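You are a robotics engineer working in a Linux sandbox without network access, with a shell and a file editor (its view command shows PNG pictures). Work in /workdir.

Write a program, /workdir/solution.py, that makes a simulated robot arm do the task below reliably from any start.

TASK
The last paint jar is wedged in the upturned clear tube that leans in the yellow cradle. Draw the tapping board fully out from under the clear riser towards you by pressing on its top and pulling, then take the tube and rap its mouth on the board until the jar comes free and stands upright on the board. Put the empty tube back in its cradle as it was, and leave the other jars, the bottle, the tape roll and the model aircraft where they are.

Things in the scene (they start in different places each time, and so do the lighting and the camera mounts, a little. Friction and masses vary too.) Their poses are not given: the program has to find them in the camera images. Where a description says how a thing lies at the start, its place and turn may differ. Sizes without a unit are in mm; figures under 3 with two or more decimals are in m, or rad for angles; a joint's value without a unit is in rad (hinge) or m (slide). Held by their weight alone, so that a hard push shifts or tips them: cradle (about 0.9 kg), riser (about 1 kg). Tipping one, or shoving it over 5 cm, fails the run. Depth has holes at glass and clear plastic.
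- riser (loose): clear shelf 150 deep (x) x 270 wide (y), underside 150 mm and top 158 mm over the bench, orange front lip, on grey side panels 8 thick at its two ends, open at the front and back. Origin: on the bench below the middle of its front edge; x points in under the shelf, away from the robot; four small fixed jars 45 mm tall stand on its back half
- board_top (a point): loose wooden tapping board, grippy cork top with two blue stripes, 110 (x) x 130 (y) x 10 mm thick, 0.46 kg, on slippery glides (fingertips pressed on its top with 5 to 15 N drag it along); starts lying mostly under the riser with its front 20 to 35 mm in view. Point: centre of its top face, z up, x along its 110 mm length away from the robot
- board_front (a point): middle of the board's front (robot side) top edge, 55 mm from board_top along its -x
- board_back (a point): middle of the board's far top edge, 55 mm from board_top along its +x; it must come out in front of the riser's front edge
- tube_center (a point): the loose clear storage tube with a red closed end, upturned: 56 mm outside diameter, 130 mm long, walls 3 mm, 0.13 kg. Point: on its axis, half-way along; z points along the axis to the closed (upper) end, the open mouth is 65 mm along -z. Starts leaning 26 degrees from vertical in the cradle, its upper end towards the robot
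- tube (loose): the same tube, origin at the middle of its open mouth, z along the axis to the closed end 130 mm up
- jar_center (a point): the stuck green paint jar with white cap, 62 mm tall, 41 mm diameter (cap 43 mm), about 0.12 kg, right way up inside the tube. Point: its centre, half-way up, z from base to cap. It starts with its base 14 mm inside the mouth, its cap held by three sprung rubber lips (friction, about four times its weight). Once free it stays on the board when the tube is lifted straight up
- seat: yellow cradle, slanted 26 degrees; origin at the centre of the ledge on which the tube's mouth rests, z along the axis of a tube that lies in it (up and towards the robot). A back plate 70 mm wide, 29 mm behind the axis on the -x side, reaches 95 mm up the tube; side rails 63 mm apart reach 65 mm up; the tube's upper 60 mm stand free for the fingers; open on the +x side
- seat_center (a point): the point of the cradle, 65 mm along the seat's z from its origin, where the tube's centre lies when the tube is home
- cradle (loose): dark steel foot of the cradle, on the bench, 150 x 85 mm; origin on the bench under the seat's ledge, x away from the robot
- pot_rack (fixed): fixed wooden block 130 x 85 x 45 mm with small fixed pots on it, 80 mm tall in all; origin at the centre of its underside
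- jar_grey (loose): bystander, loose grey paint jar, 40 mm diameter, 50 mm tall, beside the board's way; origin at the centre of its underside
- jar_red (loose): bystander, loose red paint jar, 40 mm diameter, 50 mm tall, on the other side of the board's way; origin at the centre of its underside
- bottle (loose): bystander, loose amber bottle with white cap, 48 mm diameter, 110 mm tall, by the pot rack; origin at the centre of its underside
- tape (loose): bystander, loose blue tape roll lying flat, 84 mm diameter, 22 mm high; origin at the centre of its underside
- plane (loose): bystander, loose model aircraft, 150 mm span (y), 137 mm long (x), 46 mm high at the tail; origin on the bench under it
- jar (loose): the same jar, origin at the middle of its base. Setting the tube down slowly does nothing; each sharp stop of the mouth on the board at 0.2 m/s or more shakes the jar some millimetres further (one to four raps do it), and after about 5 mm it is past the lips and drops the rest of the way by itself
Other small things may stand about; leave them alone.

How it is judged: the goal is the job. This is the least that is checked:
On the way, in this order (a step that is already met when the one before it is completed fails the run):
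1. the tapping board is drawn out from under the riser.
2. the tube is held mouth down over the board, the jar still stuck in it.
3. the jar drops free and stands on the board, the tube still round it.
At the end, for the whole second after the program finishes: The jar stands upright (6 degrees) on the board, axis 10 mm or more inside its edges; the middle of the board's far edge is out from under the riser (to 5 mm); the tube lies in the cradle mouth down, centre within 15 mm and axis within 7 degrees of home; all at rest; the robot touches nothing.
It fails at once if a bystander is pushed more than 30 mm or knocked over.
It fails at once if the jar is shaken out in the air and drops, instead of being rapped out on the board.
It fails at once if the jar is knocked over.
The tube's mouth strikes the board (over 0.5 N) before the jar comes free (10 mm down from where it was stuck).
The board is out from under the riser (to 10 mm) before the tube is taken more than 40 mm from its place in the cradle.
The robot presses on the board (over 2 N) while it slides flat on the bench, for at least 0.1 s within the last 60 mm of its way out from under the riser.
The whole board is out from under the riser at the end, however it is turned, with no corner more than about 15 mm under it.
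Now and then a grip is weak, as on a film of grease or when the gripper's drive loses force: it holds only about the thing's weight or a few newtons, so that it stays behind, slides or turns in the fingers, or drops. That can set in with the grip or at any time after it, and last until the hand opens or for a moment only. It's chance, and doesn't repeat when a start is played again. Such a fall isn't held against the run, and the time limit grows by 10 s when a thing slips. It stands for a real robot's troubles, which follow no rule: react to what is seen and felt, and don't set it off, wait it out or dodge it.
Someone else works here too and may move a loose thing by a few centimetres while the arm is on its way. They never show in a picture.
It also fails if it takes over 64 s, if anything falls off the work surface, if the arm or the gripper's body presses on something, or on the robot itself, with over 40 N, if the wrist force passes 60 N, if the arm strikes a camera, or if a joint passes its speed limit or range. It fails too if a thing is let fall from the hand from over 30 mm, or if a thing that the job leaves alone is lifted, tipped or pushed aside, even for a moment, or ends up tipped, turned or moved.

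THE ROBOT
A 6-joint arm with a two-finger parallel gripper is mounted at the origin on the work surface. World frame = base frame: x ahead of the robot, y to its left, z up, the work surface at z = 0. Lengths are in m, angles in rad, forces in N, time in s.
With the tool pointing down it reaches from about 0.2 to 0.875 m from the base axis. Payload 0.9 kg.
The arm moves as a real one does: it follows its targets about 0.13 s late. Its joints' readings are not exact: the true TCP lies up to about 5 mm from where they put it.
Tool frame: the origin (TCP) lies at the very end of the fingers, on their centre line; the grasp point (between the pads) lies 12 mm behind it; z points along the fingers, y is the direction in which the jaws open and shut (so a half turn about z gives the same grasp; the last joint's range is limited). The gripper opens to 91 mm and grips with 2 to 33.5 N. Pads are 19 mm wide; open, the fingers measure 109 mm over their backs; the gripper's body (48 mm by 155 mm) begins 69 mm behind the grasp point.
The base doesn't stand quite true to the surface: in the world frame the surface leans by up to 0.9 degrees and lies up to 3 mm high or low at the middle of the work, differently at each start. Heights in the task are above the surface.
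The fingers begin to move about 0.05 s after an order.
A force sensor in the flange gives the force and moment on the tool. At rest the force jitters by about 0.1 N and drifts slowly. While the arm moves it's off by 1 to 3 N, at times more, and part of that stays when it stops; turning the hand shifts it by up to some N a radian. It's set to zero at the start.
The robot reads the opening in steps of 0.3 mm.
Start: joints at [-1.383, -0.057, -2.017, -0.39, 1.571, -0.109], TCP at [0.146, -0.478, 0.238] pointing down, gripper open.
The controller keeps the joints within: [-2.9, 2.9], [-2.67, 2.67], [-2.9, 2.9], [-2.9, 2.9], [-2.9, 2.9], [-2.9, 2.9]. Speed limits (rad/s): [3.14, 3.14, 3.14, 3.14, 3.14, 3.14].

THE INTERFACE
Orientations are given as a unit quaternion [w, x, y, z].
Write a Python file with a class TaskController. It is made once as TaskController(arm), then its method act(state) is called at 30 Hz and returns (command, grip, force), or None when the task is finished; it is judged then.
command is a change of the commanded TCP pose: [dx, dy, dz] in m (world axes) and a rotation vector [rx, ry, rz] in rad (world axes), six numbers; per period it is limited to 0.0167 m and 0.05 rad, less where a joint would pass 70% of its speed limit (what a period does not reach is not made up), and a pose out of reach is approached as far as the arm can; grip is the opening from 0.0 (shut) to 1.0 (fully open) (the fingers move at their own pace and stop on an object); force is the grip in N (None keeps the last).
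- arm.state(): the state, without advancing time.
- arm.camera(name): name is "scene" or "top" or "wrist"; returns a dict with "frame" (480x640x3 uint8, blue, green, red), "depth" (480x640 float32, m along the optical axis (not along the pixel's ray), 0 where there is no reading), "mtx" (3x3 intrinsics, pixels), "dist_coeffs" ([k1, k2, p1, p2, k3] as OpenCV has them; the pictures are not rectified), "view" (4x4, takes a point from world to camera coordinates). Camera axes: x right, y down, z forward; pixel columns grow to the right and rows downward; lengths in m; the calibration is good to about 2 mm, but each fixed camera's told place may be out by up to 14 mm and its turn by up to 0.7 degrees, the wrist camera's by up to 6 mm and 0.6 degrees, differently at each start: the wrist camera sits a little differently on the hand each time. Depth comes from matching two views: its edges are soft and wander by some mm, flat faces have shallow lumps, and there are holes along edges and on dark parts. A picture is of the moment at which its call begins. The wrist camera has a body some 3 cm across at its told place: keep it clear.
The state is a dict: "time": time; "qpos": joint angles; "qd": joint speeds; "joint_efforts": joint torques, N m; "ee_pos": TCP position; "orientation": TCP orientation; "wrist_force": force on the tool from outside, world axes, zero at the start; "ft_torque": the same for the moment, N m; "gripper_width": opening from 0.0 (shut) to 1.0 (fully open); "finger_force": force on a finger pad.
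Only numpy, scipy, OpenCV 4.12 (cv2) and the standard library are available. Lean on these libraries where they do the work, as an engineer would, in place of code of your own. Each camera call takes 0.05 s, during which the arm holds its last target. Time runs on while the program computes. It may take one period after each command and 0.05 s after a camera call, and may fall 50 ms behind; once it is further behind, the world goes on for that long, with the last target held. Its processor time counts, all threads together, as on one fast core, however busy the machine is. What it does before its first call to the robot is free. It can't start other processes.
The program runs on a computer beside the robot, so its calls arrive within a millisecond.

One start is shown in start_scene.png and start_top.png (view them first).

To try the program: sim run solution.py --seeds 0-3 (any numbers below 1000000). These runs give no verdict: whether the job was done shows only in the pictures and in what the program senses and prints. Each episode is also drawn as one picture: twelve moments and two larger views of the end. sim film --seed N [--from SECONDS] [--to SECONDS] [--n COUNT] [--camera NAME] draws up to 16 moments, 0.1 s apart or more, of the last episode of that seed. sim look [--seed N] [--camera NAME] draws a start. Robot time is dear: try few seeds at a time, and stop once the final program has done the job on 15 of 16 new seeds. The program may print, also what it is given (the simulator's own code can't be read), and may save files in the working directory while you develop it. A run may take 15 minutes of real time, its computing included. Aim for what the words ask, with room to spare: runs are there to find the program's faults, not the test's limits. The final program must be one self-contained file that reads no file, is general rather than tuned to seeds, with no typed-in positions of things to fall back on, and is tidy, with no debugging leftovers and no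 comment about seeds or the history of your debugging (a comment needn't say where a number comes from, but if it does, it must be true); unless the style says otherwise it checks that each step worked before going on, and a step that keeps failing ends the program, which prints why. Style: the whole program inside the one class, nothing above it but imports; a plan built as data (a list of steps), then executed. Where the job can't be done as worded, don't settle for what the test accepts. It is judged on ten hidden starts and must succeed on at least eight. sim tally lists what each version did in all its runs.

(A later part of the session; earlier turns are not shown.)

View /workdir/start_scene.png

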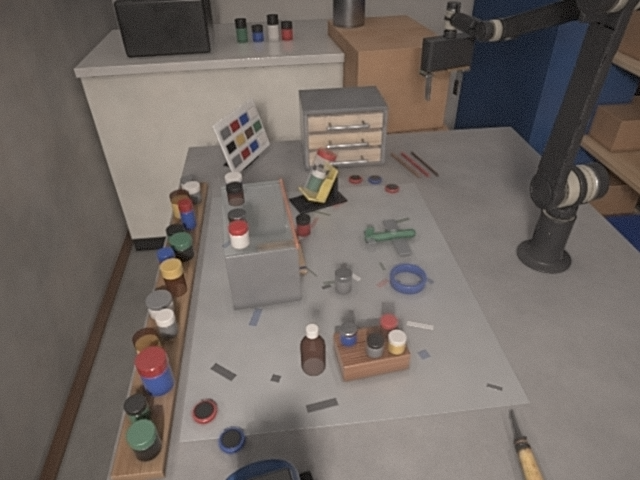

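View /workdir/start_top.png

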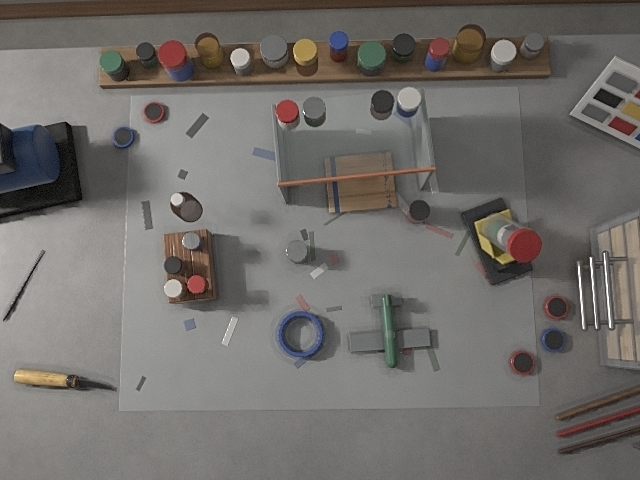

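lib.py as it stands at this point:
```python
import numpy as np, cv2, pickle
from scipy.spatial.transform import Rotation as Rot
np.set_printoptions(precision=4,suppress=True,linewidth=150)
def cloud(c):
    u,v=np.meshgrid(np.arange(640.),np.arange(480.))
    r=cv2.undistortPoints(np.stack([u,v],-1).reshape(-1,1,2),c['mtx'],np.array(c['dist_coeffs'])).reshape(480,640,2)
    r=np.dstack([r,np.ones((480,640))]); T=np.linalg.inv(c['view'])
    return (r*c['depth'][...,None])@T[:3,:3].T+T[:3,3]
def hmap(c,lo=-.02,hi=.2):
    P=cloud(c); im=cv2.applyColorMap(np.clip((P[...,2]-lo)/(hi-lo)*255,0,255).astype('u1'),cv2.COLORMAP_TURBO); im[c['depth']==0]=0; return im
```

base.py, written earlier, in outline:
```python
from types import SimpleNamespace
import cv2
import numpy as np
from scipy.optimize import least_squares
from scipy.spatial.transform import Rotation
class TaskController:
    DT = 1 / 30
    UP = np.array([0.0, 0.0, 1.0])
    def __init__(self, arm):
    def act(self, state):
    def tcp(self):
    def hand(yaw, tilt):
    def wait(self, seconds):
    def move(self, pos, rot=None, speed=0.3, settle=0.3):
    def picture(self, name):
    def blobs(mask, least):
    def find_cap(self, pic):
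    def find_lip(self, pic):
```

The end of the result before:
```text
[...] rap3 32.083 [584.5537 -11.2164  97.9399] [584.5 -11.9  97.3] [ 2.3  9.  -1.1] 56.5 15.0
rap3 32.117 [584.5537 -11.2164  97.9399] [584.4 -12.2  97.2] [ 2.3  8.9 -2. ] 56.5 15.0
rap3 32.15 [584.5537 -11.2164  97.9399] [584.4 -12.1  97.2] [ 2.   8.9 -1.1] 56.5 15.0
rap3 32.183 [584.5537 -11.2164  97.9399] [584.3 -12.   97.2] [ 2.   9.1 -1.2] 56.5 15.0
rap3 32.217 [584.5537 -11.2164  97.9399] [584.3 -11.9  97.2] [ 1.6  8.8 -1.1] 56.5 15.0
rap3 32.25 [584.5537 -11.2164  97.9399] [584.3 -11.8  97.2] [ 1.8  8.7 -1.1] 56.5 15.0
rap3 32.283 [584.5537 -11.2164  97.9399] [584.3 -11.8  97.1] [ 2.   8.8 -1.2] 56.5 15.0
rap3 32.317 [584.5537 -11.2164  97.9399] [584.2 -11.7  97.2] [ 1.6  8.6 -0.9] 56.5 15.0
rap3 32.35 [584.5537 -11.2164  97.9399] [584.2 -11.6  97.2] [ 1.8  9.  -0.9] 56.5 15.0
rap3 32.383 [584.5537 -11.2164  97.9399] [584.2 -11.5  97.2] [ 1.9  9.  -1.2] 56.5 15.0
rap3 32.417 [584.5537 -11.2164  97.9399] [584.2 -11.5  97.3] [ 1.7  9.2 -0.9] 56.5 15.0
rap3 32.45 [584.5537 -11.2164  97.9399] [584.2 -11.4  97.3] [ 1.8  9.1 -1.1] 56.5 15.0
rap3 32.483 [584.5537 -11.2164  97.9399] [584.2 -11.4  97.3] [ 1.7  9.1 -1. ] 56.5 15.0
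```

```bash
cd /workdir; rm d/x2.pkl; python3 -c "
from lib import *
log,p=pickle.load(open('d/x2b.pkl','rb'))
N=['b','b2','g1','g2','g3','g4','h0','h1','h2','u0','r0','u1','r1','u2','r2','u3']
ims=[p[n+'wrist']['frame'].copy() for n in N]
for i,n in zip(ims,N): cv2.putText(i,n,(10,30),0,1,(0,255,255),2)
cv2.imwrite('m.png',np.vstack([np.hstack(ims[i:i+3]) for i in (0,3,6)]))
cv2.imwrite('m2.png',np.vstack([np.hstack([cv2.resize(p[n+'wrist']['frame'][130:340,240:400],None,fx=2,fy=2) for n in r]) for r in (['h2','r0','r1','r2'],['u0','u1','u2','u3'])]+[np.hstack([hmap(p[n+'wrist']) for n in ('g3','u3')])]))
"
```

View /workdir/m.png

View /workdir/m2.png

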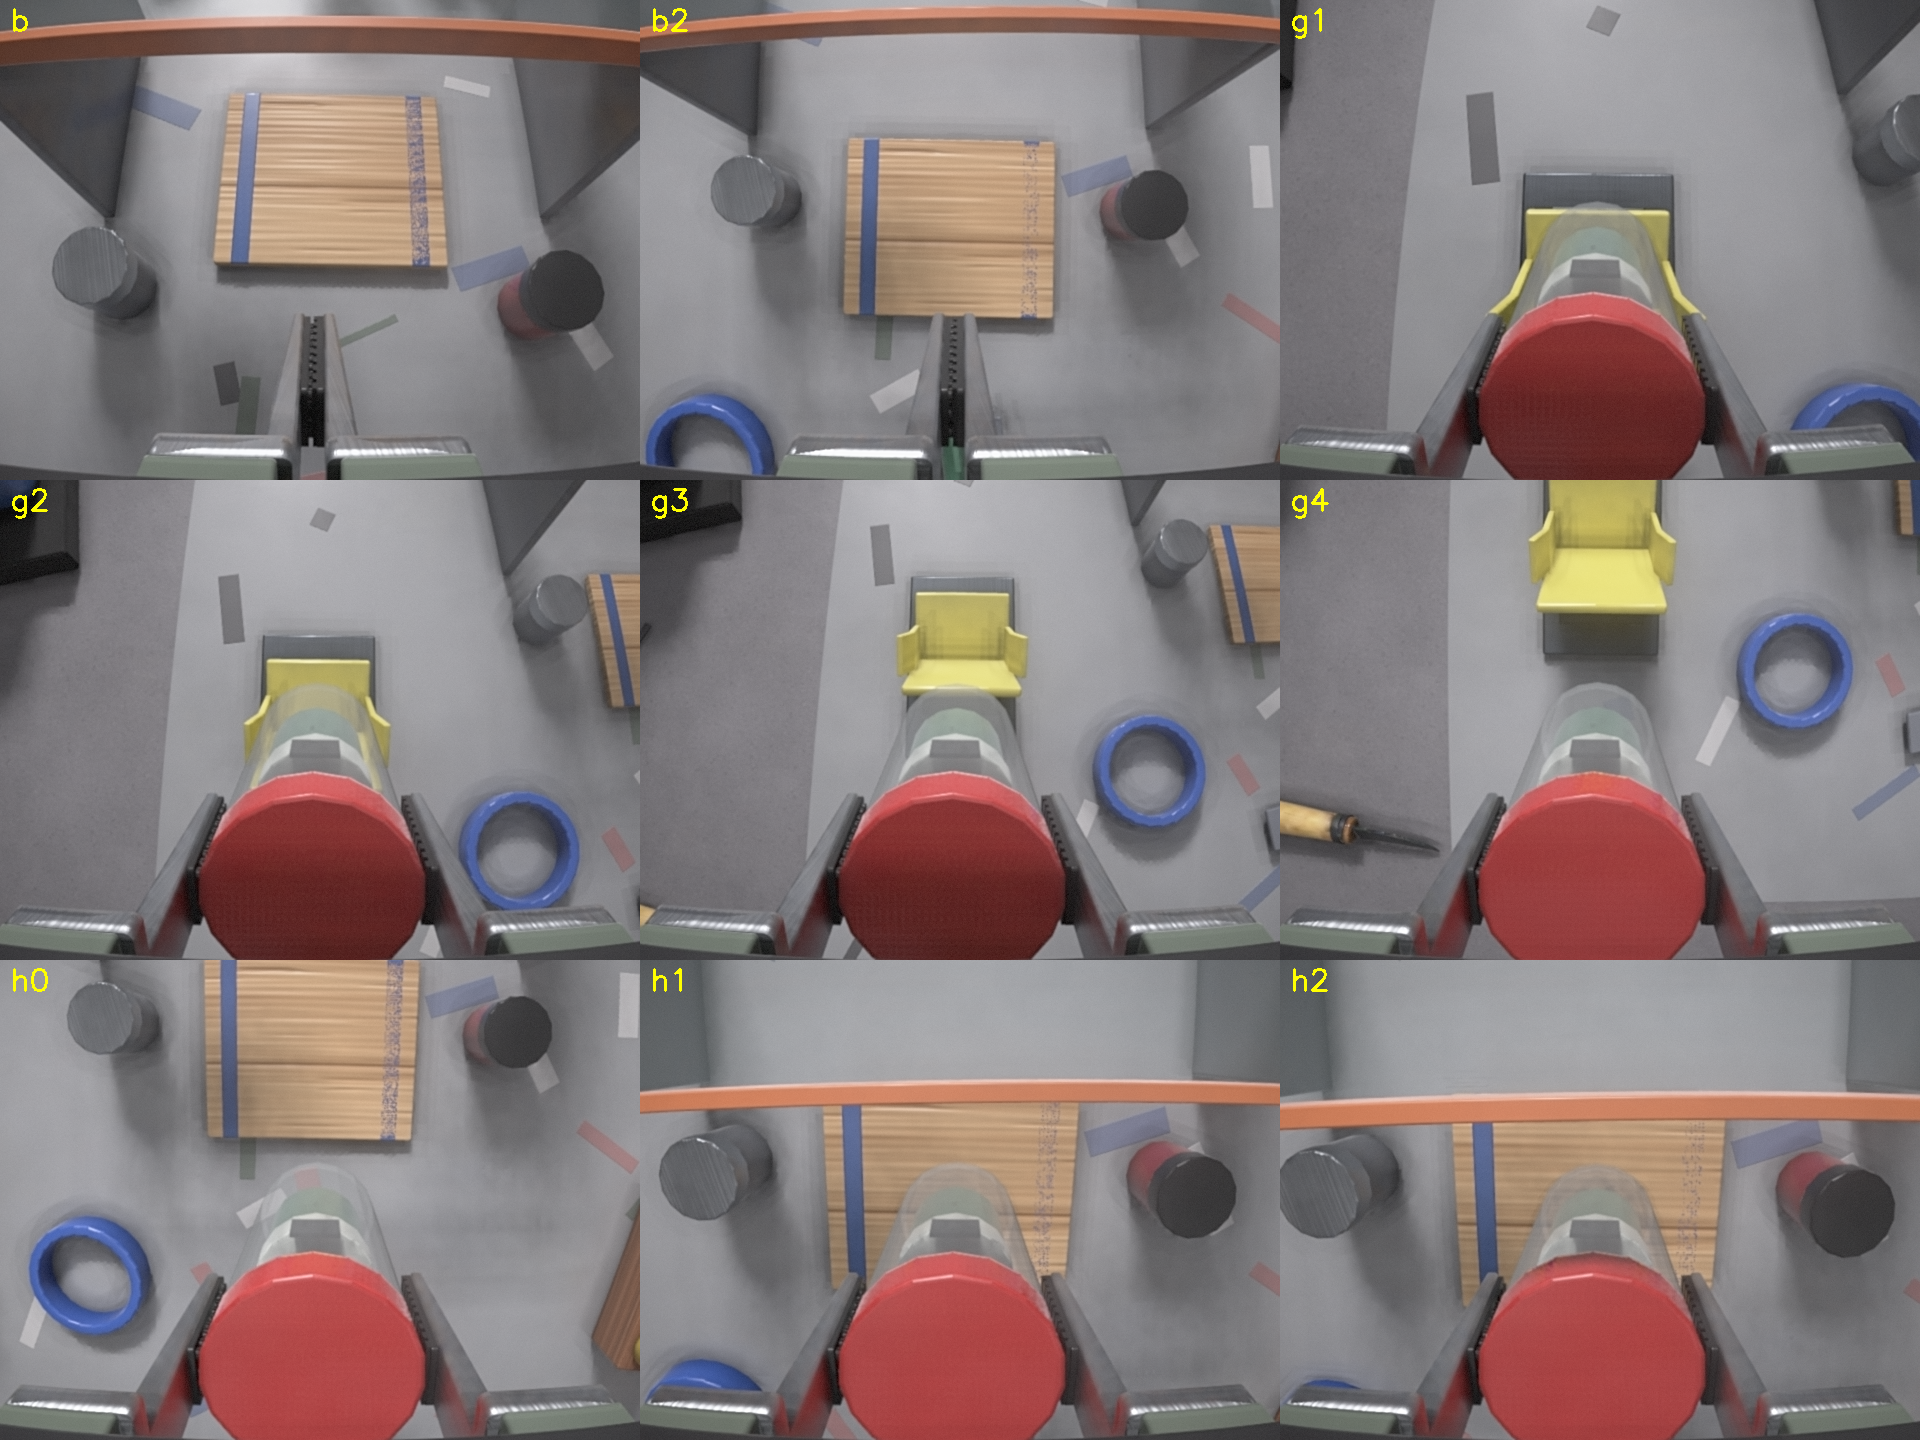

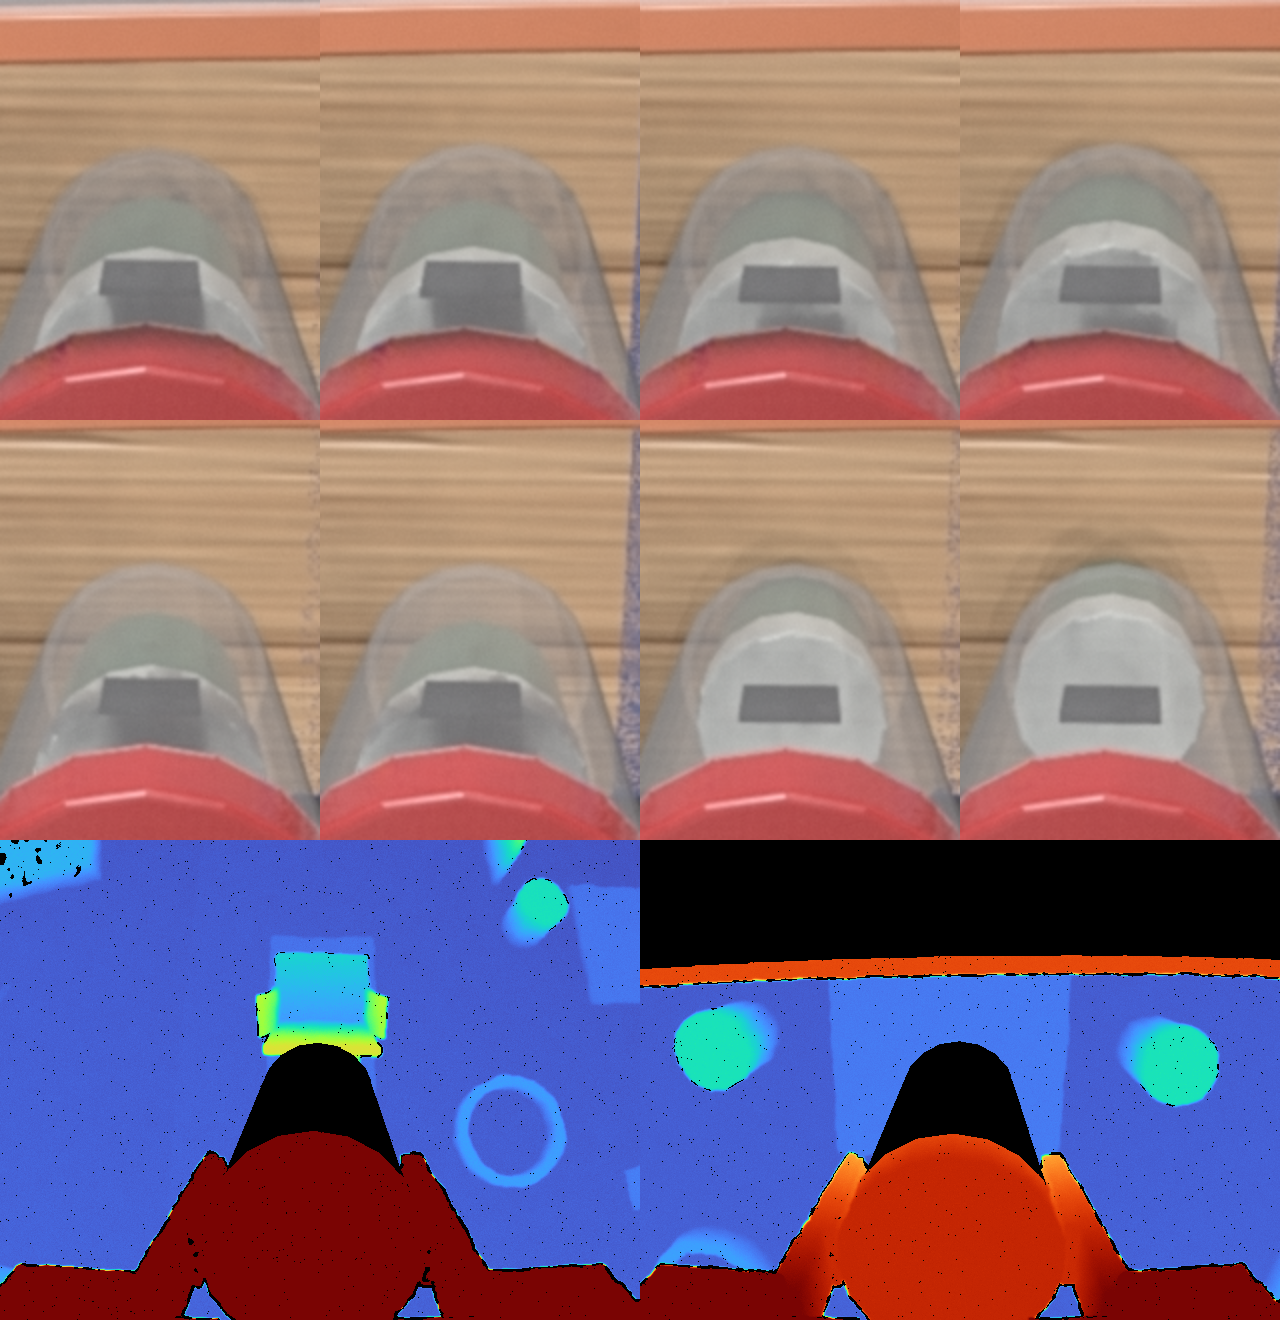

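```bash
cd /workdir; cat > a2.py <<'E'
from lib import *
import base,time
log,p=pickle.load(open('d/x2b.pkl','rb'))
class A:
    def camera(s,n): return s.c
a=A(); T=base.TaskController(a); T.mount_error=np.array([-.0022,-.0038,0])
def pic(n):
    a.c=p[n+'wrist']; T.state=a.c['st']; return T.picture('wrist')
t=time.process_time();P=pic('c');print(time.process_time()-t); t=time.process_time();P=pic('c');print(time.process_time()-t);t=time.process_time()
cap,ax=T.find_cap(P); print(cap,ax,P.plane,time.process_time()-t)
yaw=np.arctan2(-ax[1],-ax[0]); R=Rot.from_euler('ZY',[yaw,-np.radians(26)]); O=cap-R.apply([0,0,.13]); print('origin h',O[2]-P.plane@[O[0],O[1],1])
im=np.full((900,1900,3),255,'u1')
for n,col in (('g3',(0,0,0)),('g4',(0,0,255))):
    P=pic(n); m=P.valid&(P.hue>20)&(P.hue<38)&(P.sat>80)
    X=R.inv().apply(P.pts[m]-O)*1000
    for x in X:
        cv2.circle(im,(int(300+x[0]*6),int(750-x[2]*6)),0,col); cv2.circle(im,(int(950+x[1]*6),int(750-x[2]*6)),0,col); cv2.circle(im,(int(1600+x[1]*6),int(450-x[0]*6)),0,col)
for k in range(-50,111,10):
    cv2.line(im,(0,750-6*k),(1300,750-6*k),(255,200,200));
    if k<=50:
        for c in (300,950,1600): cv2.line(im,(c+6*k,0),(c+6*k,900),(255,200,200) if k else (255,0,0))
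        cv2.line(im,(1300,450-6*k),(1900,450-6*k),(255,200,200) if k else (255,0,0))
cv2.imwrite('m.png',im)
for n in ['g1','g2','g3','g4','h0','h1','h2','u0','r0','u1','r1','u2','r2','u3']:
    P=pic(n); cap,ax=T.find_cap(P); tp,r=T.tcp(); print(n,r.inv().apply(cap-tp)*1000,r.inv().apply(ax),P.plane)
E
python3 a2.py
```

View /workdir/m.png

```text
Traceback (most recent call last):
  File "/workdir/a2.py", line 6, in <module>
    a=A(); T=base.TaskController(a); T.mount_error=np.array([-.0022,-.0038,0])
             ~~~~~~~~~~~~~~~~~~~^^^
  File "/workdir/base.py", line 22, in __init__
    self.run = self.execute()
               ^^^^^^^^^^^^
AttributeError: 'TaskController' object has no attribute 'execute'
```

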